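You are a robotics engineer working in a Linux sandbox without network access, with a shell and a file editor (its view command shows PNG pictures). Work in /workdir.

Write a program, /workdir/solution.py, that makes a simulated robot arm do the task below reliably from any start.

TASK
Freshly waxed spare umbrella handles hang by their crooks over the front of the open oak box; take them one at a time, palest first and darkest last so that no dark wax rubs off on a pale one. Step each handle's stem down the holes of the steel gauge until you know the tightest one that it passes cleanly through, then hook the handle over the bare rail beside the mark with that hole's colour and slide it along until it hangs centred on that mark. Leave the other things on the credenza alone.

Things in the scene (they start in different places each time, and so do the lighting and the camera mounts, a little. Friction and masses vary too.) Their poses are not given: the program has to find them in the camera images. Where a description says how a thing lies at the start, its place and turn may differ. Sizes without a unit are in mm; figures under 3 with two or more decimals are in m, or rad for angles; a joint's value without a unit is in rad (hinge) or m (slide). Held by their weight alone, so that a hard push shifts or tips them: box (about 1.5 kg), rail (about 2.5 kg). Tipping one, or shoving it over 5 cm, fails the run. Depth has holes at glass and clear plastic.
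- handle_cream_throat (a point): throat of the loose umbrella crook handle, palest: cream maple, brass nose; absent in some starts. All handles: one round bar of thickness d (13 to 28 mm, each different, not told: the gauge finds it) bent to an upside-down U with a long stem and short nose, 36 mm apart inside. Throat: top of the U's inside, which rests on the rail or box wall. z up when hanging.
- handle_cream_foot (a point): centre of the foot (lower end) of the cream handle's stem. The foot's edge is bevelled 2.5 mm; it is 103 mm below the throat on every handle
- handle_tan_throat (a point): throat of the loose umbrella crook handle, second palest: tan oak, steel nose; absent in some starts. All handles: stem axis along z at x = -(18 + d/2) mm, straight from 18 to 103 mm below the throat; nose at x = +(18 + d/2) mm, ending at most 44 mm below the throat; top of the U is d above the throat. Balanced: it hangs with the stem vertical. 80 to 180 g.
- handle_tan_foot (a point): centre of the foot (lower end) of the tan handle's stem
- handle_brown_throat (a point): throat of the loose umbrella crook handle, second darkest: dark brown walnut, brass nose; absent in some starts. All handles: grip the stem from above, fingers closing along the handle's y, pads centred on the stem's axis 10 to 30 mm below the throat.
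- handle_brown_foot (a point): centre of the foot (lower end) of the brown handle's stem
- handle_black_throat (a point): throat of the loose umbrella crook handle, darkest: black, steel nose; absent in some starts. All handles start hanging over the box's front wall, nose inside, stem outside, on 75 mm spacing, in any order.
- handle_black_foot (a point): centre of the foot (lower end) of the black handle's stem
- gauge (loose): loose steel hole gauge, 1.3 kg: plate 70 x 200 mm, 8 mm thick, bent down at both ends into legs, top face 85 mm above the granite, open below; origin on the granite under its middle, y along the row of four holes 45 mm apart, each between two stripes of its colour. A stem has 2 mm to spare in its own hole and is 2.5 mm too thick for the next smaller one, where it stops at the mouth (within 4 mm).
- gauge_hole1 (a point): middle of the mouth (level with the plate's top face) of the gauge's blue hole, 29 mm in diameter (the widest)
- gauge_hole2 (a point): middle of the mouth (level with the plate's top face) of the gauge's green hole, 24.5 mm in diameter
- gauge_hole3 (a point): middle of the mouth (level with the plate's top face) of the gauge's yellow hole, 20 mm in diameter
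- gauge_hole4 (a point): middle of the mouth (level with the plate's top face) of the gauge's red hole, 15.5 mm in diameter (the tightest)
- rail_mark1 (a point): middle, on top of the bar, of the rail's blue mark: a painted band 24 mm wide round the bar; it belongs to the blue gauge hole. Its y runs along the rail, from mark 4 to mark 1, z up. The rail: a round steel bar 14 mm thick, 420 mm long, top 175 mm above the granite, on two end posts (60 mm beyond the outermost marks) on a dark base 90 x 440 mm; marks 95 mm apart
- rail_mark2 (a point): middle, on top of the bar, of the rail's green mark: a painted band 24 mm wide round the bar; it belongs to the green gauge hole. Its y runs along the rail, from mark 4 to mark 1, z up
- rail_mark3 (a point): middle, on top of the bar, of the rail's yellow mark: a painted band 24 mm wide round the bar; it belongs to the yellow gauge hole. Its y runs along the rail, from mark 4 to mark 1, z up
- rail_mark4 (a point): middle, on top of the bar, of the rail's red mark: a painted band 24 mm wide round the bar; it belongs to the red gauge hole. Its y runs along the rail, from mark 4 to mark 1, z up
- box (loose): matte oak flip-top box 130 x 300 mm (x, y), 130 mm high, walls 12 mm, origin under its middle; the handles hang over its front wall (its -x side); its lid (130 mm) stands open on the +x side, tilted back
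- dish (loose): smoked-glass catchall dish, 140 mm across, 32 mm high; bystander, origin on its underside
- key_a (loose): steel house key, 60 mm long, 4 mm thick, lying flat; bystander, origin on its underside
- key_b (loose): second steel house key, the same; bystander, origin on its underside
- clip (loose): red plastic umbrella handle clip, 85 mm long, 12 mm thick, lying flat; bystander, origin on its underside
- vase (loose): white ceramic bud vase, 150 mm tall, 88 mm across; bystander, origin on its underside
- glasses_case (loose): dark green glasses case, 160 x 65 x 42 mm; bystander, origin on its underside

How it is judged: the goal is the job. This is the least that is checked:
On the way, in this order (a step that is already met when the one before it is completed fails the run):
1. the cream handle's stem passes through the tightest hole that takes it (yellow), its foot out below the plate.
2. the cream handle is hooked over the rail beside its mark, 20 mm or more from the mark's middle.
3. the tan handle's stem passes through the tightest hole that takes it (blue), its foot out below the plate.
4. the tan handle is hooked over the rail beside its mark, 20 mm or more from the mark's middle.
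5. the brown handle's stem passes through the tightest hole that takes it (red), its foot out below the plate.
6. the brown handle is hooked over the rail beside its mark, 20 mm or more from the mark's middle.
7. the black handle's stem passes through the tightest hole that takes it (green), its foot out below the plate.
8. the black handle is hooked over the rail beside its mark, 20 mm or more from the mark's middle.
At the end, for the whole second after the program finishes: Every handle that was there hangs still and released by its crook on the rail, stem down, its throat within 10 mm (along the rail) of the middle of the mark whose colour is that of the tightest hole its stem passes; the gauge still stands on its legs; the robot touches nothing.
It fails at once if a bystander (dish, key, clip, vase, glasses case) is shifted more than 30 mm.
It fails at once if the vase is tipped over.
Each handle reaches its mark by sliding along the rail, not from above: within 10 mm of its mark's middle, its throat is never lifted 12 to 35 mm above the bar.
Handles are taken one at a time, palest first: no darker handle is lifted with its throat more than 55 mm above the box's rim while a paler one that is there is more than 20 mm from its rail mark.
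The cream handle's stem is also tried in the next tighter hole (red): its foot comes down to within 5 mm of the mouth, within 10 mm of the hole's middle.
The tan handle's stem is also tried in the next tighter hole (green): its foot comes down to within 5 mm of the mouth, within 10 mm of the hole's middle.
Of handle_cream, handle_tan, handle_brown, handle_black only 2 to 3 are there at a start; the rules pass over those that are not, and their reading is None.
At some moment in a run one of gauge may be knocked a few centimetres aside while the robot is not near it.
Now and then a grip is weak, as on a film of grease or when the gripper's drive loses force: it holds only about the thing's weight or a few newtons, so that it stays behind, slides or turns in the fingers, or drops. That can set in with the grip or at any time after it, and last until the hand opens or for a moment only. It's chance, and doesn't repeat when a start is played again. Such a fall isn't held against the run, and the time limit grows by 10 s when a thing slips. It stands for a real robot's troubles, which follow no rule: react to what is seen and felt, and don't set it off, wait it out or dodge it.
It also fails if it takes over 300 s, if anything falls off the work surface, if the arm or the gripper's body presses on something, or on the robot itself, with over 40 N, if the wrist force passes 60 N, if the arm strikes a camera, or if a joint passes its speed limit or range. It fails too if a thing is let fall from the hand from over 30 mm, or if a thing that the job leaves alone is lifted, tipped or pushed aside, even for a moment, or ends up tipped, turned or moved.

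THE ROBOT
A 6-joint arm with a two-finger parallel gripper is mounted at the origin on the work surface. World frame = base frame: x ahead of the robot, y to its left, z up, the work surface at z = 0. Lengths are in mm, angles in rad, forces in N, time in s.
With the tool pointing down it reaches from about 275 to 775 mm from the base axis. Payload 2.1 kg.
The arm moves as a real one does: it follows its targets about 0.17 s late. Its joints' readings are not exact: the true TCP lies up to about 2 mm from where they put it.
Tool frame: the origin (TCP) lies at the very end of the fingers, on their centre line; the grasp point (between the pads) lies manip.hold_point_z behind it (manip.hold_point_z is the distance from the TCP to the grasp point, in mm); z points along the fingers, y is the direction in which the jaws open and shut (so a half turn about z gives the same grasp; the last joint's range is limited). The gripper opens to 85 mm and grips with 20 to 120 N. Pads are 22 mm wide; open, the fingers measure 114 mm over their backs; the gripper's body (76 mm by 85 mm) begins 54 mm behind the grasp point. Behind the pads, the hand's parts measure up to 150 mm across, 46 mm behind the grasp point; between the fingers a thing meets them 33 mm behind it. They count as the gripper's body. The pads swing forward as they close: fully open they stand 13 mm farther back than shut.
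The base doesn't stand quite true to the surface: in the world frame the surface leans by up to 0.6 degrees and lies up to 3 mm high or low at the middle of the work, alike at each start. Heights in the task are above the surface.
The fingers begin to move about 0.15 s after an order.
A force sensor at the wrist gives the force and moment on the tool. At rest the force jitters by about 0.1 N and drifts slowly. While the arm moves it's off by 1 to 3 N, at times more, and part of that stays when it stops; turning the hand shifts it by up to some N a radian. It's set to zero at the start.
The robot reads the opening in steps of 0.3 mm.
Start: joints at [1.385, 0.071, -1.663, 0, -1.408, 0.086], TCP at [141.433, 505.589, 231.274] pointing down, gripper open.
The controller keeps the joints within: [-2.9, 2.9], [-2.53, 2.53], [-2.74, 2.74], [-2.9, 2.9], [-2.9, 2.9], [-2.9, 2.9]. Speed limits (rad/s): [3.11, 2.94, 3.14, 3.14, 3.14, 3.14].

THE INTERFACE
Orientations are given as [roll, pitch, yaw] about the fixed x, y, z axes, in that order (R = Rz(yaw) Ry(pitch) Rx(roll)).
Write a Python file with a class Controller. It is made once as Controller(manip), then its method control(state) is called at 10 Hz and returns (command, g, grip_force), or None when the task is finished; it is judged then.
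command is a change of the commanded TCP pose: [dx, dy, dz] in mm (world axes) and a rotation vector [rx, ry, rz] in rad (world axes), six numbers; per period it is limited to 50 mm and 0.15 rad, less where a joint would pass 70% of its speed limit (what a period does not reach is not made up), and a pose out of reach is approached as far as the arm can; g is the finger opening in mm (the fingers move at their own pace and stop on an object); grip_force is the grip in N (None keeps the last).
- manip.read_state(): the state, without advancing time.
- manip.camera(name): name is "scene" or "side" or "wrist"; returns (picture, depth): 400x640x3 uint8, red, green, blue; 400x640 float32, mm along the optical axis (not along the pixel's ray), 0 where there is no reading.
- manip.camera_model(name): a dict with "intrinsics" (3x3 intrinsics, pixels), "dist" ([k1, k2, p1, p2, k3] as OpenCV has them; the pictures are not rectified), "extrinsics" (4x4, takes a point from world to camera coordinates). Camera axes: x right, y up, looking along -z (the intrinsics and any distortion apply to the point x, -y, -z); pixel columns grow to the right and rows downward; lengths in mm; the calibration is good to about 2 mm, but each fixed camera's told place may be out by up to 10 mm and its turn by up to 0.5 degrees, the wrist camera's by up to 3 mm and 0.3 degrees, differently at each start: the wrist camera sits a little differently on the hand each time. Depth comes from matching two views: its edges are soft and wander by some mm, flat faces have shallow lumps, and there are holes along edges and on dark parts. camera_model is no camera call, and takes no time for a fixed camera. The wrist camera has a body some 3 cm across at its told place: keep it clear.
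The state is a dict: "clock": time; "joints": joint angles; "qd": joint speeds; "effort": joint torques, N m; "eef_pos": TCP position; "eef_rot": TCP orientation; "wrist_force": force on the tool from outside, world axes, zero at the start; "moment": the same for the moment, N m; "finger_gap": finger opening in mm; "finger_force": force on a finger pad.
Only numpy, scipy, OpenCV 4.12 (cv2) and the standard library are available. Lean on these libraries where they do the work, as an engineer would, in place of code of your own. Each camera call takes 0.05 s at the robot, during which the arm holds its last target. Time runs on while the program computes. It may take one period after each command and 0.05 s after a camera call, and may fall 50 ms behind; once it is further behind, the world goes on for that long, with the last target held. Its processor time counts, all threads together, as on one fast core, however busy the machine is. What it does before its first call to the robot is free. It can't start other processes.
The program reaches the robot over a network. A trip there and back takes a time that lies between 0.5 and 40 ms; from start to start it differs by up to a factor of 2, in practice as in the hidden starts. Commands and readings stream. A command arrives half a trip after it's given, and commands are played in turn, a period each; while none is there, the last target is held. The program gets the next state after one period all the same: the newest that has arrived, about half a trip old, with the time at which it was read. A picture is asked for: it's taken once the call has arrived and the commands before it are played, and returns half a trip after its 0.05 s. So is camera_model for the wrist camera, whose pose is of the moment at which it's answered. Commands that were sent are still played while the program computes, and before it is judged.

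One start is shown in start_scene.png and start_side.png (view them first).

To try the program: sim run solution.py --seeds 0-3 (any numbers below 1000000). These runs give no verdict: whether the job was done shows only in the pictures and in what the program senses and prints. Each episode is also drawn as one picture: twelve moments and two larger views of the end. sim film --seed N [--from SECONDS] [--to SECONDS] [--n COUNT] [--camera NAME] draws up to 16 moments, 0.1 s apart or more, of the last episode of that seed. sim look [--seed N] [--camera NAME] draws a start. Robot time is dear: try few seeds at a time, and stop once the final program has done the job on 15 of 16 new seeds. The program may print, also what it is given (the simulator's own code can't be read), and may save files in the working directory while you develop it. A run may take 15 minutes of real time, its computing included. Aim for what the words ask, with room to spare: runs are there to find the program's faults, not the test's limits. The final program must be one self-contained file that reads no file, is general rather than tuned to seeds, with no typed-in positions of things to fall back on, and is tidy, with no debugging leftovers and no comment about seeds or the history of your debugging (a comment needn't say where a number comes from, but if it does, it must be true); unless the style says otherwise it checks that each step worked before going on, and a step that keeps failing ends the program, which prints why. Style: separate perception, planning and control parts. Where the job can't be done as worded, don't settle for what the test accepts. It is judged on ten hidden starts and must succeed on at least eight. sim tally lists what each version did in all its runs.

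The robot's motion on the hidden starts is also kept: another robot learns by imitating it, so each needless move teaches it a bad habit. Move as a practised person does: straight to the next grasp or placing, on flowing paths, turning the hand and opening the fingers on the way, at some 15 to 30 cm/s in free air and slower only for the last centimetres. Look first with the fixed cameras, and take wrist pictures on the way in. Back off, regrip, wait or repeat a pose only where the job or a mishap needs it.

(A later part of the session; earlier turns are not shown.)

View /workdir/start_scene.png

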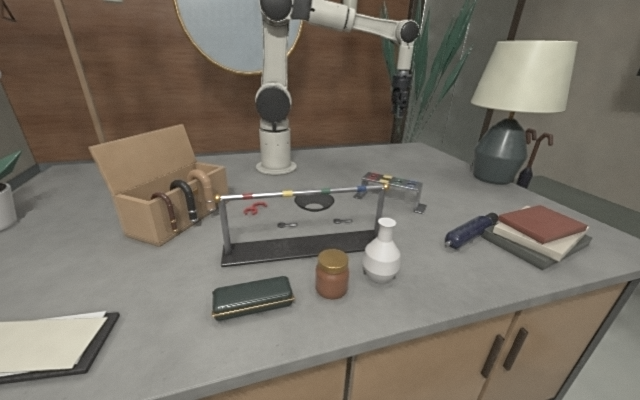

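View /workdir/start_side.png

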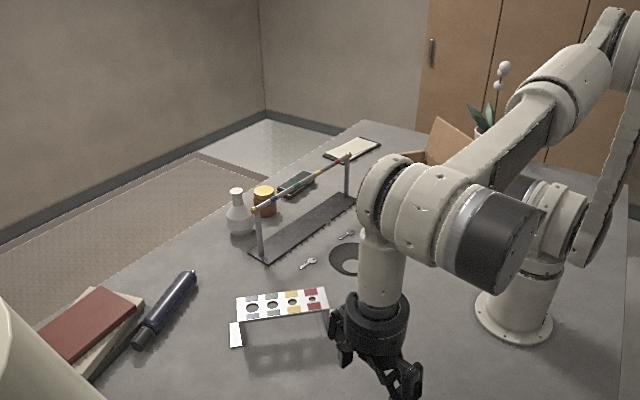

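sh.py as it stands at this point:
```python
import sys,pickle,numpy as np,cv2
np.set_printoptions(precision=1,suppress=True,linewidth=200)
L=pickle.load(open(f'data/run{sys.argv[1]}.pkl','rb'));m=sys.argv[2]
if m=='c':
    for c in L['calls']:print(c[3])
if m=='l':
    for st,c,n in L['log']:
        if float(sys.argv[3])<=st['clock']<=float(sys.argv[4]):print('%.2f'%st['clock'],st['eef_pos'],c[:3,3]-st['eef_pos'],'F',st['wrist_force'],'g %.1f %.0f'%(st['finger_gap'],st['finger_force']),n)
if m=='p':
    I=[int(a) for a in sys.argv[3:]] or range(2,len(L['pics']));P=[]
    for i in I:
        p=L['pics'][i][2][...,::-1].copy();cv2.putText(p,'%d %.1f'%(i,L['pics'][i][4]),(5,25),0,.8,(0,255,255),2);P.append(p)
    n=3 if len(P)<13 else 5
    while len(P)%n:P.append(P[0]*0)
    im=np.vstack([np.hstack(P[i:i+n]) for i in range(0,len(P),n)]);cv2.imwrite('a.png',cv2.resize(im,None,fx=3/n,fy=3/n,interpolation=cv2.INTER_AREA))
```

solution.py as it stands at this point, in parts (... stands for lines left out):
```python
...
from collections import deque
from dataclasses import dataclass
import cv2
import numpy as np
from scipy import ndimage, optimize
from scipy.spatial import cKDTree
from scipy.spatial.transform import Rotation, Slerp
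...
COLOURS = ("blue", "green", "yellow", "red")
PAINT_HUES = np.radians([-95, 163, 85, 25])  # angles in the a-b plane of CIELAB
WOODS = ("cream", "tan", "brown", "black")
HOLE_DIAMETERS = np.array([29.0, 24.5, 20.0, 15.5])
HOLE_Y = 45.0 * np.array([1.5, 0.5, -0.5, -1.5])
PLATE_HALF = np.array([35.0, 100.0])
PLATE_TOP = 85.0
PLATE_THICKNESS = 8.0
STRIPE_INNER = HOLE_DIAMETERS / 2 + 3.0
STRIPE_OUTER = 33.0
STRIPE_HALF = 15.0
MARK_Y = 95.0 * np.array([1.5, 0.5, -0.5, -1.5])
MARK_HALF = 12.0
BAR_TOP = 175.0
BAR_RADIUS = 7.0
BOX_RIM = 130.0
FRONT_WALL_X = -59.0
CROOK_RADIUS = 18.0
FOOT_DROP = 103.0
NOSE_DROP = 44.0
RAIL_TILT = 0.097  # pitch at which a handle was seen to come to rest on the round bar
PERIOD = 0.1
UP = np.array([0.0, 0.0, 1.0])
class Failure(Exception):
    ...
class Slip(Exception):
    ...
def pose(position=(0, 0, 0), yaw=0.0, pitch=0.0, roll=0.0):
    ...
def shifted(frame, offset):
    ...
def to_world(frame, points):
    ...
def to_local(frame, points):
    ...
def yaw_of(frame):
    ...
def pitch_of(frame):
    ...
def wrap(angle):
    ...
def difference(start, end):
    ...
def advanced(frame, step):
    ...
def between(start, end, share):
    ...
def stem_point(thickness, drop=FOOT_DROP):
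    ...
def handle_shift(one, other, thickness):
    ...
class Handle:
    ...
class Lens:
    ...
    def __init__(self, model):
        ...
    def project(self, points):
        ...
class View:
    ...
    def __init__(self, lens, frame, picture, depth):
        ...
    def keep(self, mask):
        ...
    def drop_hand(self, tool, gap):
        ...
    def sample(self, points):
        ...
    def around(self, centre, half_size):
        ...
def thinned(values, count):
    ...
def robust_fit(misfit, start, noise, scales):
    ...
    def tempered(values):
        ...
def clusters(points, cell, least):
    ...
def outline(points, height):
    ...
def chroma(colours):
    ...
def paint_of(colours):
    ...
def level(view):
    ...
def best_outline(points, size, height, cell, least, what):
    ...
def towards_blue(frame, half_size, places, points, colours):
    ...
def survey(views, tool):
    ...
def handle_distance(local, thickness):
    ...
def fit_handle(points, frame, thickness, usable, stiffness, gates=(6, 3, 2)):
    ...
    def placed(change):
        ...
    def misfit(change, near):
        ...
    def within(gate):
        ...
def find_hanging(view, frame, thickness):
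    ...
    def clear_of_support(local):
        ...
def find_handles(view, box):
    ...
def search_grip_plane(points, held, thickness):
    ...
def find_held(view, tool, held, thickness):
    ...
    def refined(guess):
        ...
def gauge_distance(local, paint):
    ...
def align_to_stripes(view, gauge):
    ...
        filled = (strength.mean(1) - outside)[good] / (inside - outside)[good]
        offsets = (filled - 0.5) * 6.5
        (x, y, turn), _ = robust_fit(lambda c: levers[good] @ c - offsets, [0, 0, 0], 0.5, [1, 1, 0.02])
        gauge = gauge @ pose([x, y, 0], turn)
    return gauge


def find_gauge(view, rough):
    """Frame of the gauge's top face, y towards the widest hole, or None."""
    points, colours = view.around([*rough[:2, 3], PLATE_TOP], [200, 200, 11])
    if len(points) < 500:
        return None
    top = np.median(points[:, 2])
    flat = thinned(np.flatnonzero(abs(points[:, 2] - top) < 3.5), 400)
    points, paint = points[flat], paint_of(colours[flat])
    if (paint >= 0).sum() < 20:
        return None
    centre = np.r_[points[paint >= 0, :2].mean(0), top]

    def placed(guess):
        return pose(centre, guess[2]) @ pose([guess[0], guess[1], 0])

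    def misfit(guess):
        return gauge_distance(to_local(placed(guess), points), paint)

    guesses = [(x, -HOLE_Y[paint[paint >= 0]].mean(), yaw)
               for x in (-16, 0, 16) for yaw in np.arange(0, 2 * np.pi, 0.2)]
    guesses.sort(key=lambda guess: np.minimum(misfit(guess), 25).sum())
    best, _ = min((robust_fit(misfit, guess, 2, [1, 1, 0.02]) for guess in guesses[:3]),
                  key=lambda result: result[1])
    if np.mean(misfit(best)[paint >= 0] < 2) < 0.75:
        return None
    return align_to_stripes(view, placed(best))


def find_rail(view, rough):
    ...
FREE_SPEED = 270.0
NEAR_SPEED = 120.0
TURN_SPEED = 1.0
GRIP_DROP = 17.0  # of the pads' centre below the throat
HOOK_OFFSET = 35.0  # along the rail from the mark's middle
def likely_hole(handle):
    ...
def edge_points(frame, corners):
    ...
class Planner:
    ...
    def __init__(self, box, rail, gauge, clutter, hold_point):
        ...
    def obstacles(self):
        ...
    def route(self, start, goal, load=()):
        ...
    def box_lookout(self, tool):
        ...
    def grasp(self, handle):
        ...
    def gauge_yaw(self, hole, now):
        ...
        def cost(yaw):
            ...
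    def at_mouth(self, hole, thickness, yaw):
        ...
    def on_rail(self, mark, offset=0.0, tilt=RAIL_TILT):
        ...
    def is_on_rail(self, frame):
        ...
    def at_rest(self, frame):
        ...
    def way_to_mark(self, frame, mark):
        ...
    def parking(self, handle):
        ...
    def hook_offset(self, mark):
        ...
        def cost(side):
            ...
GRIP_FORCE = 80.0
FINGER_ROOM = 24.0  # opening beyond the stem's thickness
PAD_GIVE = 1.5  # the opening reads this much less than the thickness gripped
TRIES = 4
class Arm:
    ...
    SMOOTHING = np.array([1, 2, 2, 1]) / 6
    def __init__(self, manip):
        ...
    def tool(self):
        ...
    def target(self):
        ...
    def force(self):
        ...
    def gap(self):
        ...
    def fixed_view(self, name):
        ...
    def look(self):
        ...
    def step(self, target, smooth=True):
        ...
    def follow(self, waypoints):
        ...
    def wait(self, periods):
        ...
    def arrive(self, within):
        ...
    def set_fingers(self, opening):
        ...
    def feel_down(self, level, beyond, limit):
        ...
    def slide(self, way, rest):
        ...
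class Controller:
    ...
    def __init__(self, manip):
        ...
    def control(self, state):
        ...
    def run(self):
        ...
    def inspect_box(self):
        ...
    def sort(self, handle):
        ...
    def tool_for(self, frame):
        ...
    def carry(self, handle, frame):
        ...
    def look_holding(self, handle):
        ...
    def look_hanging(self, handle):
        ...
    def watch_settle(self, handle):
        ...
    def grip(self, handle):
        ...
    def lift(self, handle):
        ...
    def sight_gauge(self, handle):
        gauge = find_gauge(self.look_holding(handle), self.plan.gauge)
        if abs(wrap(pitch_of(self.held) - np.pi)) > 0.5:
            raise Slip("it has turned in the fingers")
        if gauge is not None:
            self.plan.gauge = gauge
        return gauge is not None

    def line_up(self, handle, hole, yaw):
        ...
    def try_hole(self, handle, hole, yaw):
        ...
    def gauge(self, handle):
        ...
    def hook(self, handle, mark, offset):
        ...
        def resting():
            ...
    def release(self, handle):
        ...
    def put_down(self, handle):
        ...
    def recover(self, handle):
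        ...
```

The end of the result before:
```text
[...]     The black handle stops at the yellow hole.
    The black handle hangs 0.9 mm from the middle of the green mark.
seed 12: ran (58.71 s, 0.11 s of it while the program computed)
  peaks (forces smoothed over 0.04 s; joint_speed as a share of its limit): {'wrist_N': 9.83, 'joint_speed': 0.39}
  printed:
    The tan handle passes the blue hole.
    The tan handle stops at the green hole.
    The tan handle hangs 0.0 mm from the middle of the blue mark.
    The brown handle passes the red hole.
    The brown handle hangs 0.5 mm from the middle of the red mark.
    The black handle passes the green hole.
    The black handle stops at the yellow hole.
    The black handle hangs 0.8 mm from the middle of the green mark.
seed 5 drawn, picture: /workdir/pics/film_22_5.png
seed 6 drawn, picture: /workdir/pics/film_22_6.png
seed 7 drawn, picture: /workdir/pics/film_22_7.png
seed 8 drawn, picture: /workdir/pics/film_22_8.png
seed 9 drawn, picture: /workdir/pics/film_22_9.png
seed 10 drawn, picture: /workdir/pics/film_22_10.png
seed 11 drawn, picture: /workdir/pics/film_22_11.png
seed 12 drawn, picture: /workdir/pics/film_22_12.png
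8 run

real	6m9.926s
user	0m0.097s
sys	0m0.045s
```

```bash
cd /workdir; for s in 5 6; do echo == $s; python3 sh.py $s c; done; cat > st.py <<'E'
exec(open('h.py').read())
for s in sys.argv[1:]:
    L=load(s);lg=L['log']
    ff=[(round(st['clock'],1),round(st['finger_force'])) for st,c,n in lg if ('gauge' in n or 'hook' in n or 'slide' in n) and st['finger_force']<70]
    J=np.array([st['joints'] for st,c,n in lg])
    G=np.array([c[2][0][:2,3] for c in L['calls'] if c[0]=='find_gauge'])
    sl=[st['wrist_force'][2] for st,c,n in lg if 'slide' in n]
    print(s,'weak',ff[:3],len(ff),'j3max %.2f j6 %.2f'%(J[:,2].max(),abs(J[:,5]).max()),'gauge moved',np.linalg.norm(np.diff(G,axis=0),axis=1).round(0),'slideF',np.percentile(sl or [0],[0,50,100]),'None:',[c[3][:24] for c in L['calls'] if c[3].endswith(('None','()'))])
E
python3 st.py 5 6 7 8 9 10 11 12
```

```text
== 5
0.0 #1 survey 171ms ([ 391.3 -379.3    0.     0.     0.  -145.7], [683.  -48.1 175.    0.    0.    6. ], [382.3 237.9  85.    0.    0.   30.8], (199, 3))
3.8 #2 find_hanging 19ms ([ 404.5 -318.8  130.9   -0.8    0.4 -149.8], 26.7, [167. 134. 103.])
3.8 #2 find_hanging 19ms ([ 445.6 -381.   130.8   -1.     0.1 -151.8], 17.1, [202. 186. 155.])
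3.8 #2 find_handles 53ms (cream([ 445.6 -381.   130.8   -1.     0.1 -151.8], 17.1), tan([ 404.5 -318.8  130.9   -0.8    0.4 -149.8], 26.7))
4.4 #3 find_hanging 19ms ([ 447.2 -379.8  129.4   -0.3   -0.6 -151.8], 17.4, [212. 195. 164.])
6.4 #4 find_held 23ms [ -29.2    0.6  -32.1 -180.    -5.8  180. ]
9.1 #5 find_held 16ms [ -29.3    0.5  -32.4 -179.8   -6.   180. ]
9.1 #5 find_gauge 51ms [384.7 239.2  87.4   0.    0.   33.5]
9.9 #6 find_held 15ms [ -29.3    0.6  -32.2 -179.8   -6.1  180. ]
9.9 #6 find_gauge 39ms [383.8 239.1  87.4   0.    0.   33.5]
12.0 #7 find_held 15ms [ -29.2    0.6  -32.2 -179.9   -6.   180. ]
14.7 #8 find_held 15ms [ -29.2    0.6  -32.2 -179.9   -5.9  180. ]
16.8 #9 find_held 14ms [ -29.4    0.4  -32.3 -179.7   -6.2  180. ]
16.8 #9 find_rail 11ms [684.6 -46.9 173.8   0.3   0.    4.7]
20.9 #10 find_hanging 24ms ([ 686.6  -93.1  174.4   -0.5    8.6 -177.9], 18.2, [167. 153. 126.])
22.5 #11 find_hanging 19ms ([ 403.5 -317.8  130.2   -0.9   -0.6 -149.7], 26.8, [161. 130. 100.])
24.5 #12 find_held 19ms [-32.4   0.8 -31.8 179.8  -5.8 180. ]
27.2 #13 find_held 23ms [ -34.     0.6  -23.8 -179.9  -16.7  180. ]
27.2 #13 find_gauge 39ms [448.1 223.7  86.7   0.    0.   33.5]
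28.4 #14 find_held 19ms [ -34.3    0.7  -23.8 -179.9  -17.   180. ]
28.4 #14 find_gauge 47ms [447.3 223.9  86.5   0.    0.   33.6]
30.5 #15 find_held 16ms [-34.1   0.8 -23.7 179.9 -17.  180. ]
33.2 #16 find_held 16ms [ -33.9    0.7  -23.6 -179.9  -16.9  180. ]
35.1 #17 find_held 15ms [ -34.     0.6  -23.6 -179.8  -16.9  180. ]
35.1 #17 find_rail 11ms [684.  -47.2 173.7   0.3   0.    4.7]
37.3 #18 find_held 16ms [ -34.     0.6  -23.8 -179.9  -16.6  180. ]
38.2 #19 find_hanging 23ms ([ 671.    59.7  173.7   -0.1   12.5 -175.2], 27.0, [122.  97.  75.])
38.8 #20 find_hanging 15ms ([ 670.8   59.7  173.8   -0.    12.2 -175.4], 27.1, [152. 122.  94.])
39.0 #21 find_hanging 16ms ([ 670.9   59.9  174.2   -0.    12.5 -175.6], 26.7, [151. 121.  93.])
39.0 #22 find_hanging 20ms ([ 671.1   59.9  173.9   -0.2   12.  -175.9], 26.9, [150. 121.  93.])
42.5 #23 find_hanging 23ms ([ 667.6   94.1  174.1   -0.4   12.4 -176.2], 27.2, [121.  97.  76.])
43.1 #24 find_hanging 15ms ([ 667.8   94.   174.3    0.    12.3 -175.8], 27.0, [153. 123.  95.])
43.2 #25 find_hanging 12ms ([ 668.    94.1  174.3    0.2   12.1 -175.6], 26.9, [153. 123.  95.])
== 6
0.0 #1 survey 159ms ([ 491.4 -375.2    0.     0.     0.  -110.7], [534.1  48.8 175.    0.    0.    5.7], [558.1 370.2  85.    0.    0.   65.5], (211, 3))
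3.9 #2 find_hanging 23ms ([ 538.1 -347.1  132.2   -0.4    0.1 -110.4], 22.2, [56. 51. 45.])
3.9 #2 find_hanging 11ms ([ 393.9 -293.3  134.     0.3    1.8 -112.9], 17.5, [182. 167. 138.])
3.9 #2 find_hanging 16ms ([ 601.2 -370.1  131.9   -0.9   -0.3 -107.3], 12.5, [70. 51. 42.])
3.9 #2 find_handles 63ms (cream([ 393.9 -293.3  134.     0.3    1.8 -112.9], 17.5), brown([ 601.2 -370.1  131.9   -0.9   -0.3 -107.3], 12.5), black([ 538.1 -347.1  132.2   -0.4    0.1 -110.4], 22.2))
4.6 #3 find_hanging 16ms ([ 393.8 -293.6  134.1   -0.4    0.8 -112.6], 17.6, [190. 175. 145.])
6.6 #4 find_held 19ms [ -28.1    1.1  -31.6  179.4   -5.1 -180. ]
9.5 #5 find_held 19ms [ -29.2    1.   -27.2  179.9  -12.3 -179.9]
9.5 #5 find_gauge 51ms [560.3 409.9  89.    0.    0.   65.8]
10.7 #6 find_held 16ms [ -29.1    1.1  -27.1  179.7  -12.3 -179.9]
10.7 #6 find_gauge 39ms [560.  409.4  89.2   0.    0.   66.1]
12.7 #7 find_held 16ms [ -29.2    1.   -27.2  179.9  -12.4 -179.9]
15.4 #8 find_held 19ms [ -29.1    1.2  -27.1  179.8  -12.4 -179.9]
17.4 #9 find_held 11ms [ -29.3    1.   -27.3  179.8  -12.4 -179.9]
17.4 #9 find_rail 12ms [535.5  44.2 177.8   0.4   0.    4.5]
19.4 #10 find_held 18ms [ -29.1    1.1  -27.3  179.7  -12.  -179.9]
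20.4 #11 find_hanging 15ms ([ 533.3   31.7  178.2   -0.5    9.7 -175.7], 17.9, [140. 127. 104.])
20.9 #12 find_hanging 15ms ([ 533.4   31.7  178.1    0.2    9.8 -174.6], 17.6, [149. 136. 111.])
21.1 #13 find_hanging 15ms ([ 533.5   31.6  178.     0.     9.5 -174.8], 17.8, [149. 136. 111.])
21.1 #14 find_hanging 11ms ([ 533.5   31.7  177.6   -0.3    9.4 -175.6], 18.1, [149. 136. 112.])
24.8 #15 find_hanging 23ms ([ 535.5   -3.6  179.1   -0.9   11.5 -176.9], 18.1, [144. 131. 106.])
26.5 #16 find_hanging 20ms ([ 601.4 -369.6  131.3   -0.7    0.1 -106.1], 13.5, [99. 74. 63.])
28.4 #17 find_held 20ms [ -25.6    1.7  -33.   178.7   -5.2 -180. ]
31.6 #18 find_held 19ms [ -25.5    1.6  -32.8  178.9   -5.2 -180. ]
31.6 #18 find_gauge 48ms [560.2 410.4  89.3   0.    0.   65.9]
32.5 #19 find_held 12ms [ -25.6    1.3  -32.7  179.1   -5.2 -180. ]
32.5 #19 find_gauge 63ms [560.1 410.2  89.5   0.    0.   65.8]
34.6 #20 find_held 16ms [ -25.9    1.4  -32.9  179.    -5.6 -180. ]
37.2 #21 find_held 12ms [ -25.9    1.9  -33.2  178.8   -5.5 -180. ]
37.2 #21 find_rail 11ms [536.1  44.  177.9   0.5  -0.    4.5]
41.2 #22 find_hanging 15ms ([ 545.5  -95.8  177.8   -0.6    7.5 -178.5], 13.1, [71. 53. 45.])
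42.8 #23 find_hanging 15ms ([ 537.9 -346.3  132.2   -0.6    0.3 -111.4], 22.3, [71. 65. 57.])
44.7 #24 find_held 16ms [ -31.     1.1  -31.9  179.7   -5.  -180. ]
48.0 #25 find_held 12ms [ -30.9    0.9  -31.9  179.7   -5.  -179.9]
48.0 #25 find_gauge 43ms [560.  409.5  89.    0.    0.   65.8]
48.9 #26 find_held 16ms [ -30.9    1.1  -31.8  179.6   -5.  -179.9]
48.9 #26 find_gauge 47ms [559.7 409.   89.1   0.    0.   66. ]
51.0 #27 find_held 15ms [ -31.1    1.1  -32.   179.6   -5.2 -179.9]
53.6 #28 find_held 20ms [ -31.     1.   -31.9  179.7   -5.  -179.9]
55.3 #29 find_held 11ms [ -30.7    1.1  -31.8  179.7   -4.8 -179.9]
55.3 #29 find_rail 8ms [534.7  44.4 177.6   0.4  -0.    4.6]
59.4 #30 find_hanging 19ms ([ 529.    92.8  178.7   -0.7    9.9 -176.9], 22.2, [56. 52. 46.])
60.0 #31 find_hanging 20ms ([ 528.6   92.9  178.2   -0.6    9.9 -177. ], 22.3, [59.  54.  48.5])
60.1 #32 find_hanging 15ms ([ 528.8   93.   178.4   -0.2    8.5 -176.7], 22.2, [59. 54. 49.])
60.3 #33 find_hanging 20ms ([ 528.9   93.1  178.7   -0.6    7.8 -177.3], 22.0, [60. 55. 49.])
60.4 #34 find_hanging 15ms ([ 528.7   93.1  178.4   -0.5    9.  -177.3], 22.2, [59. 55. 49.])
60.6 #35 find_hanging 16ms ([ 528.8   93.   178.3   -0.2    8.8 -177. ], 22.3, [59. 54. 49.])
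60.8 #36 find_hanging 16ms ([ 528.7   93.   178.2   -0.5    8.5 -176.9], 22.4, [59. 55. 49.])
5 weak [(26.7, 42)] 1 j3max -0.82 j6 1.19 gauge moved [ 3.  1. 66.] slideF [-0.7  5.   7.8] None: []
6 weak [] 0 j3max -0.60 j6 1.74 gauge moved [40.  1.  1.  0.  1.] slideF [-1.9  3.1  8.3] None: []
7 weak [] 0 j3max -0.98 j6 1.39 gauge moved [ 8.  2. 57.  1.  0.] slideF [-1.9  0.1  7.8] None: []
8 weak [] 0 j3max -1.03 j6 1.82 gauge moved [11.  4.  2.] slideF [-1.2  0.7  7.9] None: ['3.4 #2 find_handles 0ms ']
9 weak [] 0 j3max -0.98 j6 1.64 gauge moved [7. 3. 3. 1. 3.] slideF [-1.9  0.3  6.8] None: []
10 weak [] 0 j3max -1.05 j6 1.41 gauge moved [11.  0.  2.  1.  4.] slideF [-1.9  0.4  6.9] None: []
11 weak [] 0 j3max -0.89 j6 1.15 gauge moved [3. 3. 4.] slideF [-2.2  0.5  7.7] None: []
12 weak [] 0 j3max -1.21 j6 1.77 gauge moved [ 5.  1. 36.  1.  4.] slideF [-1.7  0.3  6.4] None: []
```

```bash
cd /workdir; cat > t5.py <<'E'
exec(open('h.py').read())
for s in range(5,13):
  L=load(s);C=L['calls'];rails=[c for c in C if c[0]=='find_rail']
  H={round(c[2][1]/4.5):c for c in C if c[0]=='find_hanging' and c[2][0][2,3]>160}
  c=rails[-1];v=vw(L,c[1]);tool=v.frame@np.linalg.inv(MOUNT);v.drop_hand(tool,20);rail=find_rail(v,*c[2]);out=[]
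  for k,h in H.items():
    if h[1]<c[1]:
      r=find_hanging(v,*h[2])
      if r:out.append((k,round(np.degrees(pitch_of(r[0])),1),to_local(rail,r[0][:3,3])[[0,2]]))
  print(s,_f(out),'last',[float(x[3].split('([')[1].split()[4]) for x in C if x[0]=='find_hanging' and x[1]>c[1]])
# kinematics
S=[st for s in (5,6,7) for st,_,_ in load(s)['log'][::10]];J=np.array([s['joints'] for s in S]);P=np.array([s['eef_pos'] for s in S])
r=P[:,0]*np.cos(J[:,0])+P[:,1]*np.sin(J[:,0]);t=-P[:,0]*np.sin(J[:,0])+P[:,1]*np.cos(J[:,0])
a=J[:,1];b=a-J[:,2];Z=np.array([pose([0,0,0],*s['eef_rot'][::-1])[:3,2] for s in S]);zr=Z[:,0]*np.cos(J[:,0])+Z[:,1]*np.sin(J[:,0])
f=lambda p:np.r_[p[0]+p[2]*np.sin(a)+p[3]*np.sin(b)+p[5]*np.cos(b)+p[4]*zr-r,p[1]+p[2]*np.cos(a)+p[3]*np.cos(b)-p[5]*np.sin(b)+p[4]*Z[:,2]-P[:,2]]
o=optimize.least_squares(f,[0,200,400,400,300,0]);print(o.x,abs(o.fun).max(),np.percentile(t,[0,50,100]))
E
python3 t5.py; python3 sh.py 5 l 26.3 27.1; python3 sh.py 7 l 9.5 22
```

```text
5 ((4, 7.3, [-2.1 -0.1])) last [12.5, 12.2, 12.5, 12.0, 12.4, 12.3, 12.1]
6 ((4, 10.5, [-3.9 -0.1]), (3, 7.5, [-2.  1.])) last [9.9, 9.9, 8.5, 7.8, 9.0, 8.8, 8.5]
7 ((4, 8.1, [-2.5  0.1]), (6, 7.3, [-1.7 -0.5])) last [10.7, 10.1, 9.0, 8.1, 9.5, 9.3, 8.5, 9.0, 9.0, 9.1]
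8 ((4, 8.3, [-2.6  0.3])) last [7.2, 7.5, 8.9, 8.6, 8.0, 8.3, 8.5]
9 ((6, 7.8, [-1.5  1.2]), (3, 5.9, [-1.3  0.8])) last [3.9, 5.1, 4.5, 4.7, 4.5]
10 ((6, 8.1, [-1.7  0. ]), (3, 7.7, [-2.4  1.3])) last [7.2, 6.4, 6.7, 6.5]
11 ((3, 7.0, [-1.8  1.8])) last [5.6, 5.2, 5.7, 5.3]
12 ((6, 8.3, [-1.9  0.3]), (3, 7.5, [-2.4  0.6])) last [7.0, 7.5, 7.8, 7.4, 7.3]
[  0.8 292.8 346.6 504.5 325.8  -1.2] 5.812378269036287 [-75.5 -46.1 -14.3]
26.31 [387.4  -0.5 231.3] [-11.5  70.   -7.4] F [ 0.9  0.2 -1.3] g 25.5 79 sort/gauge/carry/follow
26.41 [383.3  26.  229.2] [-11.2  70.1  -7.5] F [ 1.5 -0.7 -2.7] g 25.5 79 sort/gauge/carry/follow
26.51 [379.5  52.6 227.2] [-11.1  70.1  -7.6] F [ 1.   0.6 -2.7] g 25.5 79 sort/gauge/carry/follow
26.61 [375.5  79.  225. ] [-10.9  70.2  -7.6] F [ 0.9  1.4 -2.6] g 25.5 79 sort/gauge/carry/follow
26.71 [371.5 105.4 222.6] [-10.6  70.4  -7.3] F [-0.  -1.2 -1.6] g 26.1 42 sort/gauge/carry/follow
26.81 [367.8 132.  220.4] [-10.6  70.4  -7.4] F [-1.  -1.4 -2.1] g 25.5 81 sort/gauge/carry/follow
26.91 [364.  158.5 218.3] [-10.6  70.4  -7.4] F [ 1.2  0.5 -1. ] g 25.5 81 sort/gauge/carry/follow
27.01 [360.2 185.  216.2] [-10.6  70.5  -7.4] F [ 1.   1.2 -2.3] g 25.5 81 sort/gauge/carry/follow
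9.54 [544.9 228.  261.1] [ -8.9  65.5 -24.9] F [ 1.   0.7 -1.5] g 16.4 78 sort/gauge/carry/follow
9.64 [541.6 252.7 252.9] [ -8.8  65.4 -25.7] F [-0.4  0.9 -0.2] g 16.4 78 sort/gauge/carry/follow
9.74 [538.3 277.2 244.2] [ -8.8  65.4 -26. ] F [ 0.1 -0.8 -1.5] g 16.4 78 sort/gauge/carry/follow
9.84 [535.  301.8 235.2] [ -8.5  60.6 -26.4] F [ 0.2  0.4 -0.7] g 16.4 78 sort/gauge/line_up/follow
10.01 [529.6 336.4 221.5] [ -5.2  36.3 -22.6] F [ 0.4  1.4 -0.9] g 16.4 78 sort/gauge/line_up/follow
10.11 [528.  351.  215.6] [ -4.7  23.3 -27.4] F [ 0.2  0.1 -1.1] g 16.4 78 sort/gauge/line_up/follow
10.21 [525.8 364.5 206.8] [ -3.    8.1 -28. ] F [-0.8  0.7 -1.3] g 16.4 78 sort/gauge/line_up/arrive
10.31 [524.2 371.7 196.1] [ -1.5   0.4 -23.1] F [-0.6  1.4 -1.4] g 16.4 78 sort/gauge/line_up/arrive
10.41 [523.4 372.7 185.9] [ -0.6  -0.6 -14.8] F [-0.7 -0.8 -0.4] g 16.4 78 sort/gauge/line_up/arrive
10.51 [522.8 372.3 178.4] [-0.1 -0.2 -7.3] F [-0.4 -0.8 -1. ] g 16.4 78 sort/gauge/line_up/arrive
10.61 [522.8 372.1 174.2] [-0.1 -0.  -3.1] F [-0.  -0.5 -0.5] g 16.4 78 sort/gauge/line_up/arrive
10.71 [522.9 372.2 172.6] [-0.1 -0.4 -2.1] F [-0.6 -0.2 -0.7] g 16.4 78 sort/gauge/try_hole/follow
10.88 [523.  372.3 171.9] [-0.1 -1.2 -3.2] F [-0.1 -0.6 -1. ] g 16.4 78 sort/gauge/try_hole/follow
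10.97 [523.  372.1 171.2] [ 0.1 -1.9 -5.6] F [ 0.3 -0.1 -1. ] g 16.4 78 sort/gauge/try_hole/follow
11.07 [523.  371.6 169.6] [ 0.2 -1.7 -7.1] F [ 0.5  0.1 -1. ] g 16.4 78 sort/gauge/try_hole/arrive
11.18 [523.  370.9 167.1] [ 0.1 -1.  -6.4] F [-0.1  0.1 -0.7] g 16.4 78 sort/gauge/try_hole/arrive
11.28 [523.1 370.3 164.6] [ 0.  -0.4 -4.5] F [-0.  -0.5 -0.5] g 16.4 78 sort/gauge/try_hole/arrive
11.38 [523.2 370.1 162.7] [-0.  -0.2 -2.6] F [ 0.  -0.3 -1.3] g 16.4 78 sort/gauge/try_hole/arrive
11.47 [523.2 370.1 161.2] [-0.  -0.2 -1.8] F [ 0.3 -0.8 -1. ] g 16.4 78 sort/gauge/try_hole/feel_down
11.57 [523.2 370.1 160.6] [-0.  -0.2 -1.9] F [ 0.4 -0.8 -1.3] g 16.4 78 sort/gauge/try_hole/feel_down
11.68 [523.2 370.2 160.1] [-0.1 -0.2 -2.2] F [ 0.5 -1.  -0.8] g 16.4 78 sort/gauge/try_hole/feel_down
11.78 [523.2 370.1 159.5] [-0.1 -0.2 -2.2] F [ 0.1 -0.7 -1.1] g 16.4 78 sort/gauge/try_hole/feel_down
11.88 [523.2 370.1 158.7] [-0.1 -0.2 -2.1] F [-0.1 -0.3 -1.1] g 16.4 78 sort/gauge/try_hole/feel_down
11.97 [523.2 370.1 158. ] [-0.  -0.2 -2.1] F [ 0.5 -0.2 -1.3] g 16.4 78 sort/gauge/try_hole/feel_down
12.07 [523.2 370.1 157.3] [-0.  -0.2 -2.1] F [ 0.3 -0.4 -1.2] g 16.4 78 sort/gauge/try_hole/feel_down
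12.18 [523.2 370.1 156.6] [-0.  -0.2 -2.1] F [-0.  -0.6 -1.4] g 16.4 78 sort/gauge/try_hole/feel_down
12.28 [523.2 370.1 155.9] [-0.  -0.2 -2.1] F [ 0.7 -0.8 -1.2] g 16.4 78 sort/gauge/try_hole/feel_down
12.38 [523.2 370.1 155.2] [-0.  -0.2 -2.1] F [ 0.1 -0.3 -0.9] g 16.4 78 sort/gauge/try_hole/feel_down
12.47 [523.2 370.1 154.5] [-0.  -0.2 -4.4] F [-0.3 -0.9 -0.8] g 16.4 78 sort/gauge/try_hole/feel_down
12.57 [523.2 370.1 153.7] [-0.1 -0.2 -6.6] F [-0.1 -0.6 -0.8] g 16.4 78 sort/gauge/try_hole/feel_down
12.68 [523.3 370.2 151.9] [-0.1 -0.2 -7.8] F [ 0.4  0.4 -0.6] g 16.4 78 sort/gauge/try_hole/feel_down
12.78 [523.2 370.1 149.1] [-0.1 -0.1 -8. ] F [-0.  -0.3 -0.8] g 16.4 78 sort/gauge/try_hole/feel_down
12.88 [523.2 370.1 146.1] [-0.  -0.1 -3.8] F [-0.3  0.4 -1. ] g 16.4 78 sort/gauge/try_hole/follow
13.04 [523.1 370.  142. ] [0.1 0.  4. ] F [-0.3 -0.4 -1.1] g 16.4 78 sort/gauge/try_hole/follow
13.14 [523.  370.  141.8] [ 0.1  0.  10.4] F [-0.2 -0.2 -1. ] g 16.4 78 sort/gauge/try_hole/follow
13.24 [522.6 369.7 142.9] [ 0.5  0.3 16.6] F [-0.1 -0.2 -1.4] g 16.4 78 sort/gauge/try_hole/follow
13.34 [522.8 369.8 147.9] [ 0.3  0.1 19. ] F [ 0.9 -1.7 -1.8] g 16.4 78 sort/gauge/try_hole/follow
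13.44 [523.1 370.1 155.1] [ 0.7  1.7 17.6] F [ 0.5 -1.  -1.3] g 16.4 78 sort/gauge/try_hole/follow
13.54 [523.3 370.3 162.6] [ 2.4  6.9 12.7] F [-0.  -1.3 -2.7] g 16.4 78 sort/gauge/try_hole/follow
13.64 [524.  371.1 169.4] [ 4.8 15.   5.5] F [-0.6 -1.2 -1.9] g 16.4 78 sort/gauge/try_hole/follow
13.74 [525.5 374.7 174.8] [ 7.1 22.  -2. ] F [ 0.1 -1.8 -1.5] g 16.4 78 sort/gauge/try_hole/follow
13.84 [527.9 381.7 176.3] [ 7.9 23.7 -6. ] F [-0.6 -0.9 -1.5] g 16.4 78 sort/gauge/try_hole/follow
13.94 [530.8 390.9 174.5] [ 6.8 19.7 -7.8] F [-0.2 -0.3 -1.4] g 16.4 78 sort/gauge/try_hole/follow
14.04 [533.7 400.1 171.6] [ 4.4 12.1 -8.5] F [-0.7 -1.4 -1.7] g 16.4 78 sort/gauge/try_hole/arrive
14.14 [536.  407.  168.1] [ 2.1  5.3 -7.4] F [-0.4 -0.2 -0.4] g 16.4 78 sort/gauge/try_hole/arrive
14.24 [536.9 410.4 164.7] [ 1.2  1.9 -4.7] F [-1.  -0.4 -0.5] g 16.4 78 sort/gauge/try_hole/arrive
14.34 [537.5 411.6 162.3] [ 0.6  0.7 -2.4] F [-0.1 -0.8 -1.1] g 16.4 78 sort/gauge/try_hole/arrive
14.44 [538.1 412.1 161.5] [ 0.1  0.2 -2.3] F [-0.1 -0.8 -1.3] g 16.4 78 sort/gauge/try_hole/feel_down
14.54 [538.3 412.3 161.2] [-0.2 -0.  -2.7] F [-0.2 -0.6 -1.1] g 16.4 78 sort/gauge/try_hole/feel_down
14.64 [538.5 412.6 160.8] [-0.4 -0.3 -3. ] F [-0.2 -0.6 -1.6] g 16.4 78 sort/gauge/try_hole/feel_down
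14.74 [538.5 412.6 160. ] [-0.4 -0.3 -2.8] F [-0.5 -0.6 -1.3] g 16.4 78 sort/gauge/try_hole/feel_down
14.84 [538.3 412.5 158.9] [-0.2 -0.2 -2.4] F [ 0.3 -0.8 -1.2] g 16.4 78 sort/gauge/try_hole/feel_down
14.94 [538.2 412.5 158. ] [-0.1 -0.2 -2.3] F [ 0.2 -0.9 -0.5] g 16.4 78 sort/gauge/try_hole/feel_down
15.04 [538.2 412.5 157.2] [-0.1 -0.2 -2.2] F [-0.1 -0.9 -0.9] g 16.4 78 sort/gauge/try_hole/feel_down
15.14 [538.2 412.5 156.5] [-0.1 -0.2 -2.2] F [ 0.2 -0.5 -1.4] g 16.4 78 sort/gauge/try_hole/feel_down
15.24 [538.1 412.4 155.8] [-0.  -0.2 -2.1] F [-0.5 -0.9 -0.4] g 16.4 78 sort/gauge/try_hole/feel_down
15.34 [538.1 412.4 155.4] [ 0.  -0.2  0. ] F [-1.2 -1.4  3.8] g 16.4 78 sort/gauge/try_hole/feel_down
15.44 [538.2 412.5 155.2] [-0.1 -0.2  1.4] F [-1.8 -1.6  6.5] g 16.4 79 sort/gauge/try_hole/follow
15.61 [538.2 412.5 155.2] [-0.  -0.2  5.2] F [-1.8 -1.3  6. ] g 16.4 79 sort/gauge/try_hole/follow
15.71 [538.  412.4 155.4] [ 0.1 -0.1 11.2] F [-0.2  0.1  0.2] g 16.4 78 sort/gauge/try_hole/follow
15.81 [537.7 412.1 157. ] [ 1.2 -3.4 18.1] F [ 0.3 -0.5 -1.8] g 16.4 78 sort/hook/carry/follow
15.91 [537.8 412.2 162.1] [  3.5 -14.3  23.2] F [ 0.3  0.1 -1.1] g 16.4 78 sort/hook/carry/follow
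16.01 [538.  410.9 169.6] [  7.4 -31.5  27.4] F [-2.1  1.  -0.7] g 16.4 78 sort/hook/carry/follow
16.11 [540.  404.2 179.4] [ 10.4 -47.5  29.9] F [-0.9  1.4 -0.9] g 16.4 78 sort/hook/carry/follow
16.21 [543.4 390.  190.3] [ 12.1 -56.2  31. ] F [ 0.1 -0.9 -2.3] g 16.4 78 sort/hook/carry/follow
16.31 [548.  370.1 202.6] [ 12.6 -59.2  30.9] F [-0.4 -0.1 -1.4] g 16.4 78 sort/hook/carry/follow
16.41 [553.2 348.  215.3] [ 12.5 -60.   30.3] F [ 0.8 -1.  -1.3] g 16.4 78 sort/hook/carry/follow
16.51 [558.3 325.2 227.6] [ 12.5 -60.4  29.3] F [0.4 0.5 0.7] g 16.4 78 sort/hook/carry/follow
16.61 [563.4 302.3 239.8] [ 12.7 -61.2  25.8] F [ 1.1 -0.4 -2.1] g 16.4 78 sort/hook/carry/follow
16.71 [568.5 279.3 251.4] [ 13.1 -62.9  18.9] F [ 0.9  0.1 -0.7] g 16.4 78 sort/hook/carry/follow
16.81 [573.7 255.9 261.4] [ 13.5 -65.   10.4] F [2.  0.6 0.3] g 16.4 78 sort/hook/carry/follow
16.91 [579.1 231.7 268.3] [ 13.8 -66.7   3.7] F [-1.  -0.5  0.4] g 16.4 78 sort/hook/carry/follow
17.01 [584.2 206.6 272. ] [ 14.5 -67.3   0.3] F [ 0.3 -0.6  0.4] g 16.4 78 sort/hook/carry/follow
17.11 [589.7 181.1 273.5] [ 14.7 -67.6  -0.9] F [ 1.   1.1 -1.4] g 16.4 78 sort/hook/carry/follow
17.21 [595.3 155.3 274. ] [ 14.8 -67.6  -1.2] F [ 1.6 -0.7  1. ] g 16.4 78 sort/hook/carry/follow
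17.31 [601.  129.5 274.4] [ 14.9 -67.7  -1.2] F [ 1.8 -0.4  1. ] g 16.4 78 sort/hook/carry/follow
17.41 [606.6 103.8 274.7] [ 14.9 -67.7  -1.3] F [-0.5 -0.7 -0.3] g 16.4 78 sort/hook/carry/follow
17.51 [612.2  78.  274.9] [ 14.2 -63.4  -1.2] F [-0.9 -0.1 -4.1] g 16.4 78 sort/hook/arrive
17.61 [617.4  52.1 275.3] [ 11.8 -50.4  -1.5] F [ 0.1 -1.2 -1. ] g 16.4 78 sort/hook/arrive
17.71 [622.5  28.4 275.7] [  7.7 -31.   -1.9] F [ 0.4 -1.9 -1.3] g 16.4 78 sort/hook/arrive
17.81 [626.2  10.4 275.7] [  3.4 -14.3  -5.5] F [ 0.3 -1.1 -1.9] g 16.4 78 sort/hook/follow
17.98 [629.3  -1.  274.5] [ -0.6  -5.5 -15.6] F [ 0.5 -0.6 -0.7] g 16.4 78 sort/hook/follow
18.07 [630.2  -2.1 272.9] [ -2.5  -7.1 -33.2] F [ 0.2 -0.1  0.3] g 16.4 78 sort/hook/follow
18.18 [629.9  -3.8 265.5] [ -2.5  -6.7 -47.3] F [ 0.3 -0.1 -0.6] g 16.4 78 sort/hook/follow
18.27 [628.9  -6.6 250.7] [ -1.   -3.9 -49.8] F [-0.7 -1.9 -0. ] g 16.4 78 sort/hook/follow
18.38 [627.9  -8.9 231.4] [  0.8  -1.5 -43.4] F [-1.   0.5 -1.3] g 16.4 78 sort/hook/follow
18.48 [627.6  -9.8 212.7] [  2.2  -0.5 -35.3] F [-1.7 -0.1 -0.7] g 16.4 78 sort/hook/follow
18.57 [628.   -9.9 197.2] [  2.7  -0.3 -30. ] F [-0.5 -0.  -1.9] g 16.4 78 sort/hook/follow
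18.68 [629.1  -9.9 184.9] [  2.3  -0.3 -26.6] F [ 0.3  0.2 -1.7] g 16.4 78 sort/hook/follow
18.77 [630.2  -9.9 174.3] [  1.5  -0.2 -22.2] F [ 0.4 -0.5 -1.2] g 16.4 78 sort/hook/arrive
18.88 [631.   -9.9 164.6] [  0.8  -0.2 -15.6] F [ 0.2 -0.4 -0.5] g 16.4 78 sort/hook/arrive
18.98 [631.4  -9.9 156.8] [ 0.4 -0.2 -8.7] F [-0.4 -0.2 -1.6] g 16.4 78 sort/hook/arrive
19.07 [631.6  -9.9 151.9] [ 0.2 -0.2 -3.8] F [ 0.1 -0.4 -1.4] g 16.4 78 sort/hook/arrive
19.18 [631.8  -9.9 149.7] [ 0.  -0.2 -2.2] F [ 0.4 -0.8 -1.7] g 16.4 78 sort/hook/feel_down
19.27 [632.   -9.9 149. ] [-0.1 -0.2 -2.3] F [-0.1 -0.9 -0.7] g 16.4 78 sort/hook/feel_down
19.38 [632.1  -9.9 148.5] [-0.2 -0.2 -2.5] F [ 0.1 -0.3 -1. ] g 16.4 78 sort/hook/feel_down
19.48 [632.   -9.9 147.7] [-0.2 -0.2 -2.4] F [ 0.  -0.3 -1.3] g 16.4 78 sort/hook/feel_down
19.57 [631.9  -9.9 146.8] [-0.1 -0.2 -2.2] F [ 0.3 -0.1 -1.1] g 16.4 78 sort/hook/feel_down
19.68 [631.9  -9.9 146.1] [-0.1 -0.1 -2.1] F [-0.4  0.3 -1.3] g 16.4 78 sort/hook/feel_down
19.77 [631.9  -9.9 145.3] [-0.1 -0.1 -2.1] F [-0.5 -0.4 -1.2] g 16.4 78 sort/hook/feel_down
19.88 [632. -10. 145.] [-0.2 -0.1  0. ] F [-0.3 -0.   3.8] g 16.4 78 sort/hook/feel_down
19.98 [632.2  -9.9 144.9] [-0.3 -1.   0.3] F [-0.9 -0.4  6.7] g 16.4 79 sort/slide
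20.07 [632.2  -9.9 144.9] [-0.1 -3.5  0.5] F [-0.7 -0.   6.9] g 16.4 79 sort/slide
20.18 [632.2 -10.2 144.9] [ 0.3 -7.   0.6] F [1.  1.4 6.3] g 16.4 79 sort/slide
20.27 [632.1 -11.7 145.1] [  0.8 -10.4   0.4] F [0.4 1.2 2. ] g 16.4 78 sort/slide
20.38 [632.1 -14.8 145.2] [  1.3 -12.7   0.2] F [-0.1  0.3  0.1] g 16.4 78 sort/slide
20.48 [632.5 -19.2 145.2] [  1.4 -13.7   0.2] F [-1.1 -0.1  0.1] g 16.4 78 sort/slide
20.57 [633.  -24.3 145.3] [  1.4 -13.5   0.1] F [-0.2 -1.3 -0.5] g 16.4 78 sort/slide
20.68 [633.5 -29.6 145.3] [  1.2 -12.   -0. ] F [-0.1 -0.6 -0.8] g 16.4 78 sort/slide
20.77 [634.  -34.7 145.3] [ 0.9 -9.5 -0.1] F [-0.1 -0.7 -0.3] g 16.4 78 sort/slide
20.88 [634.5 -39.  145.4] [ 0.6 -6.  -0.1] F [-0.2 -0.4 -0.6] g 16.4 78 sort/slide
20.98 [634.8 -42.2 145.4] [ 0.3 -2.8 -0.2] F [ 0.2 -0.5 -0.7] g 16.4 78 sort/slide/arrive
21.07 [634.9 -43.9 145.4] [ 0.1 -1.  -0.2] F [-0.4 -0.5 -1.1] g 16.4 78 sort/release/set_fingers
21.18 [635.  -44.5 145.4] [ 0.  -0.5 -0.2] F [-0.3 -0.6 -0.8] g 16.4 78 sort/release/set_fingers
21.27 [635.1 -44.5 145.5] [-0.  -0.4 -0.3] F [-0.6 -0.6  0.2] g 21.1 0 sort/release/set_fingers
21.38 [635.2 -44.6 145.6] [-0.1 -0.4 -0.4] F [-0.5 -0.3  0.2] g 35.8 0 sort/release/set_fingers
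21.48 [635.2 -44.6 145.6] [-0.1 -0.3  2.5] F [-0.6 -0.6  0.3] g 41.9 0 sort/release/follow
21.57 [635.1 -44.7 145.6] [-0.  -0.3 11.1] F [-0.5 -0.6  0.1] g 41.9 0 sort/release/follow
21.68 [634.7 -44.7 146.5] [ 0.3 -0.2 24.6] F [ 0.2 -0.7  0.1] g 41.9 0 sort/release/follow
21.77 [634.5 -44.8 151.7] [ 0.5 -0.2 36.7] F [ 0.5 -0.9 -1.5] g 41.9 0 sort/release/follow
21.88 [634.8 -44.8 163. ] [ 0.3 -0.2 42.5] F [ 0.2 -0.6  0.1] g 41.9 0 sort/release/follow
21.98 [635.2 -44.7 178.8] [-2.5 -4.  40.8] F [-0.8  0.9 -0. ] g 41.9 0 sort/grip/follow
```

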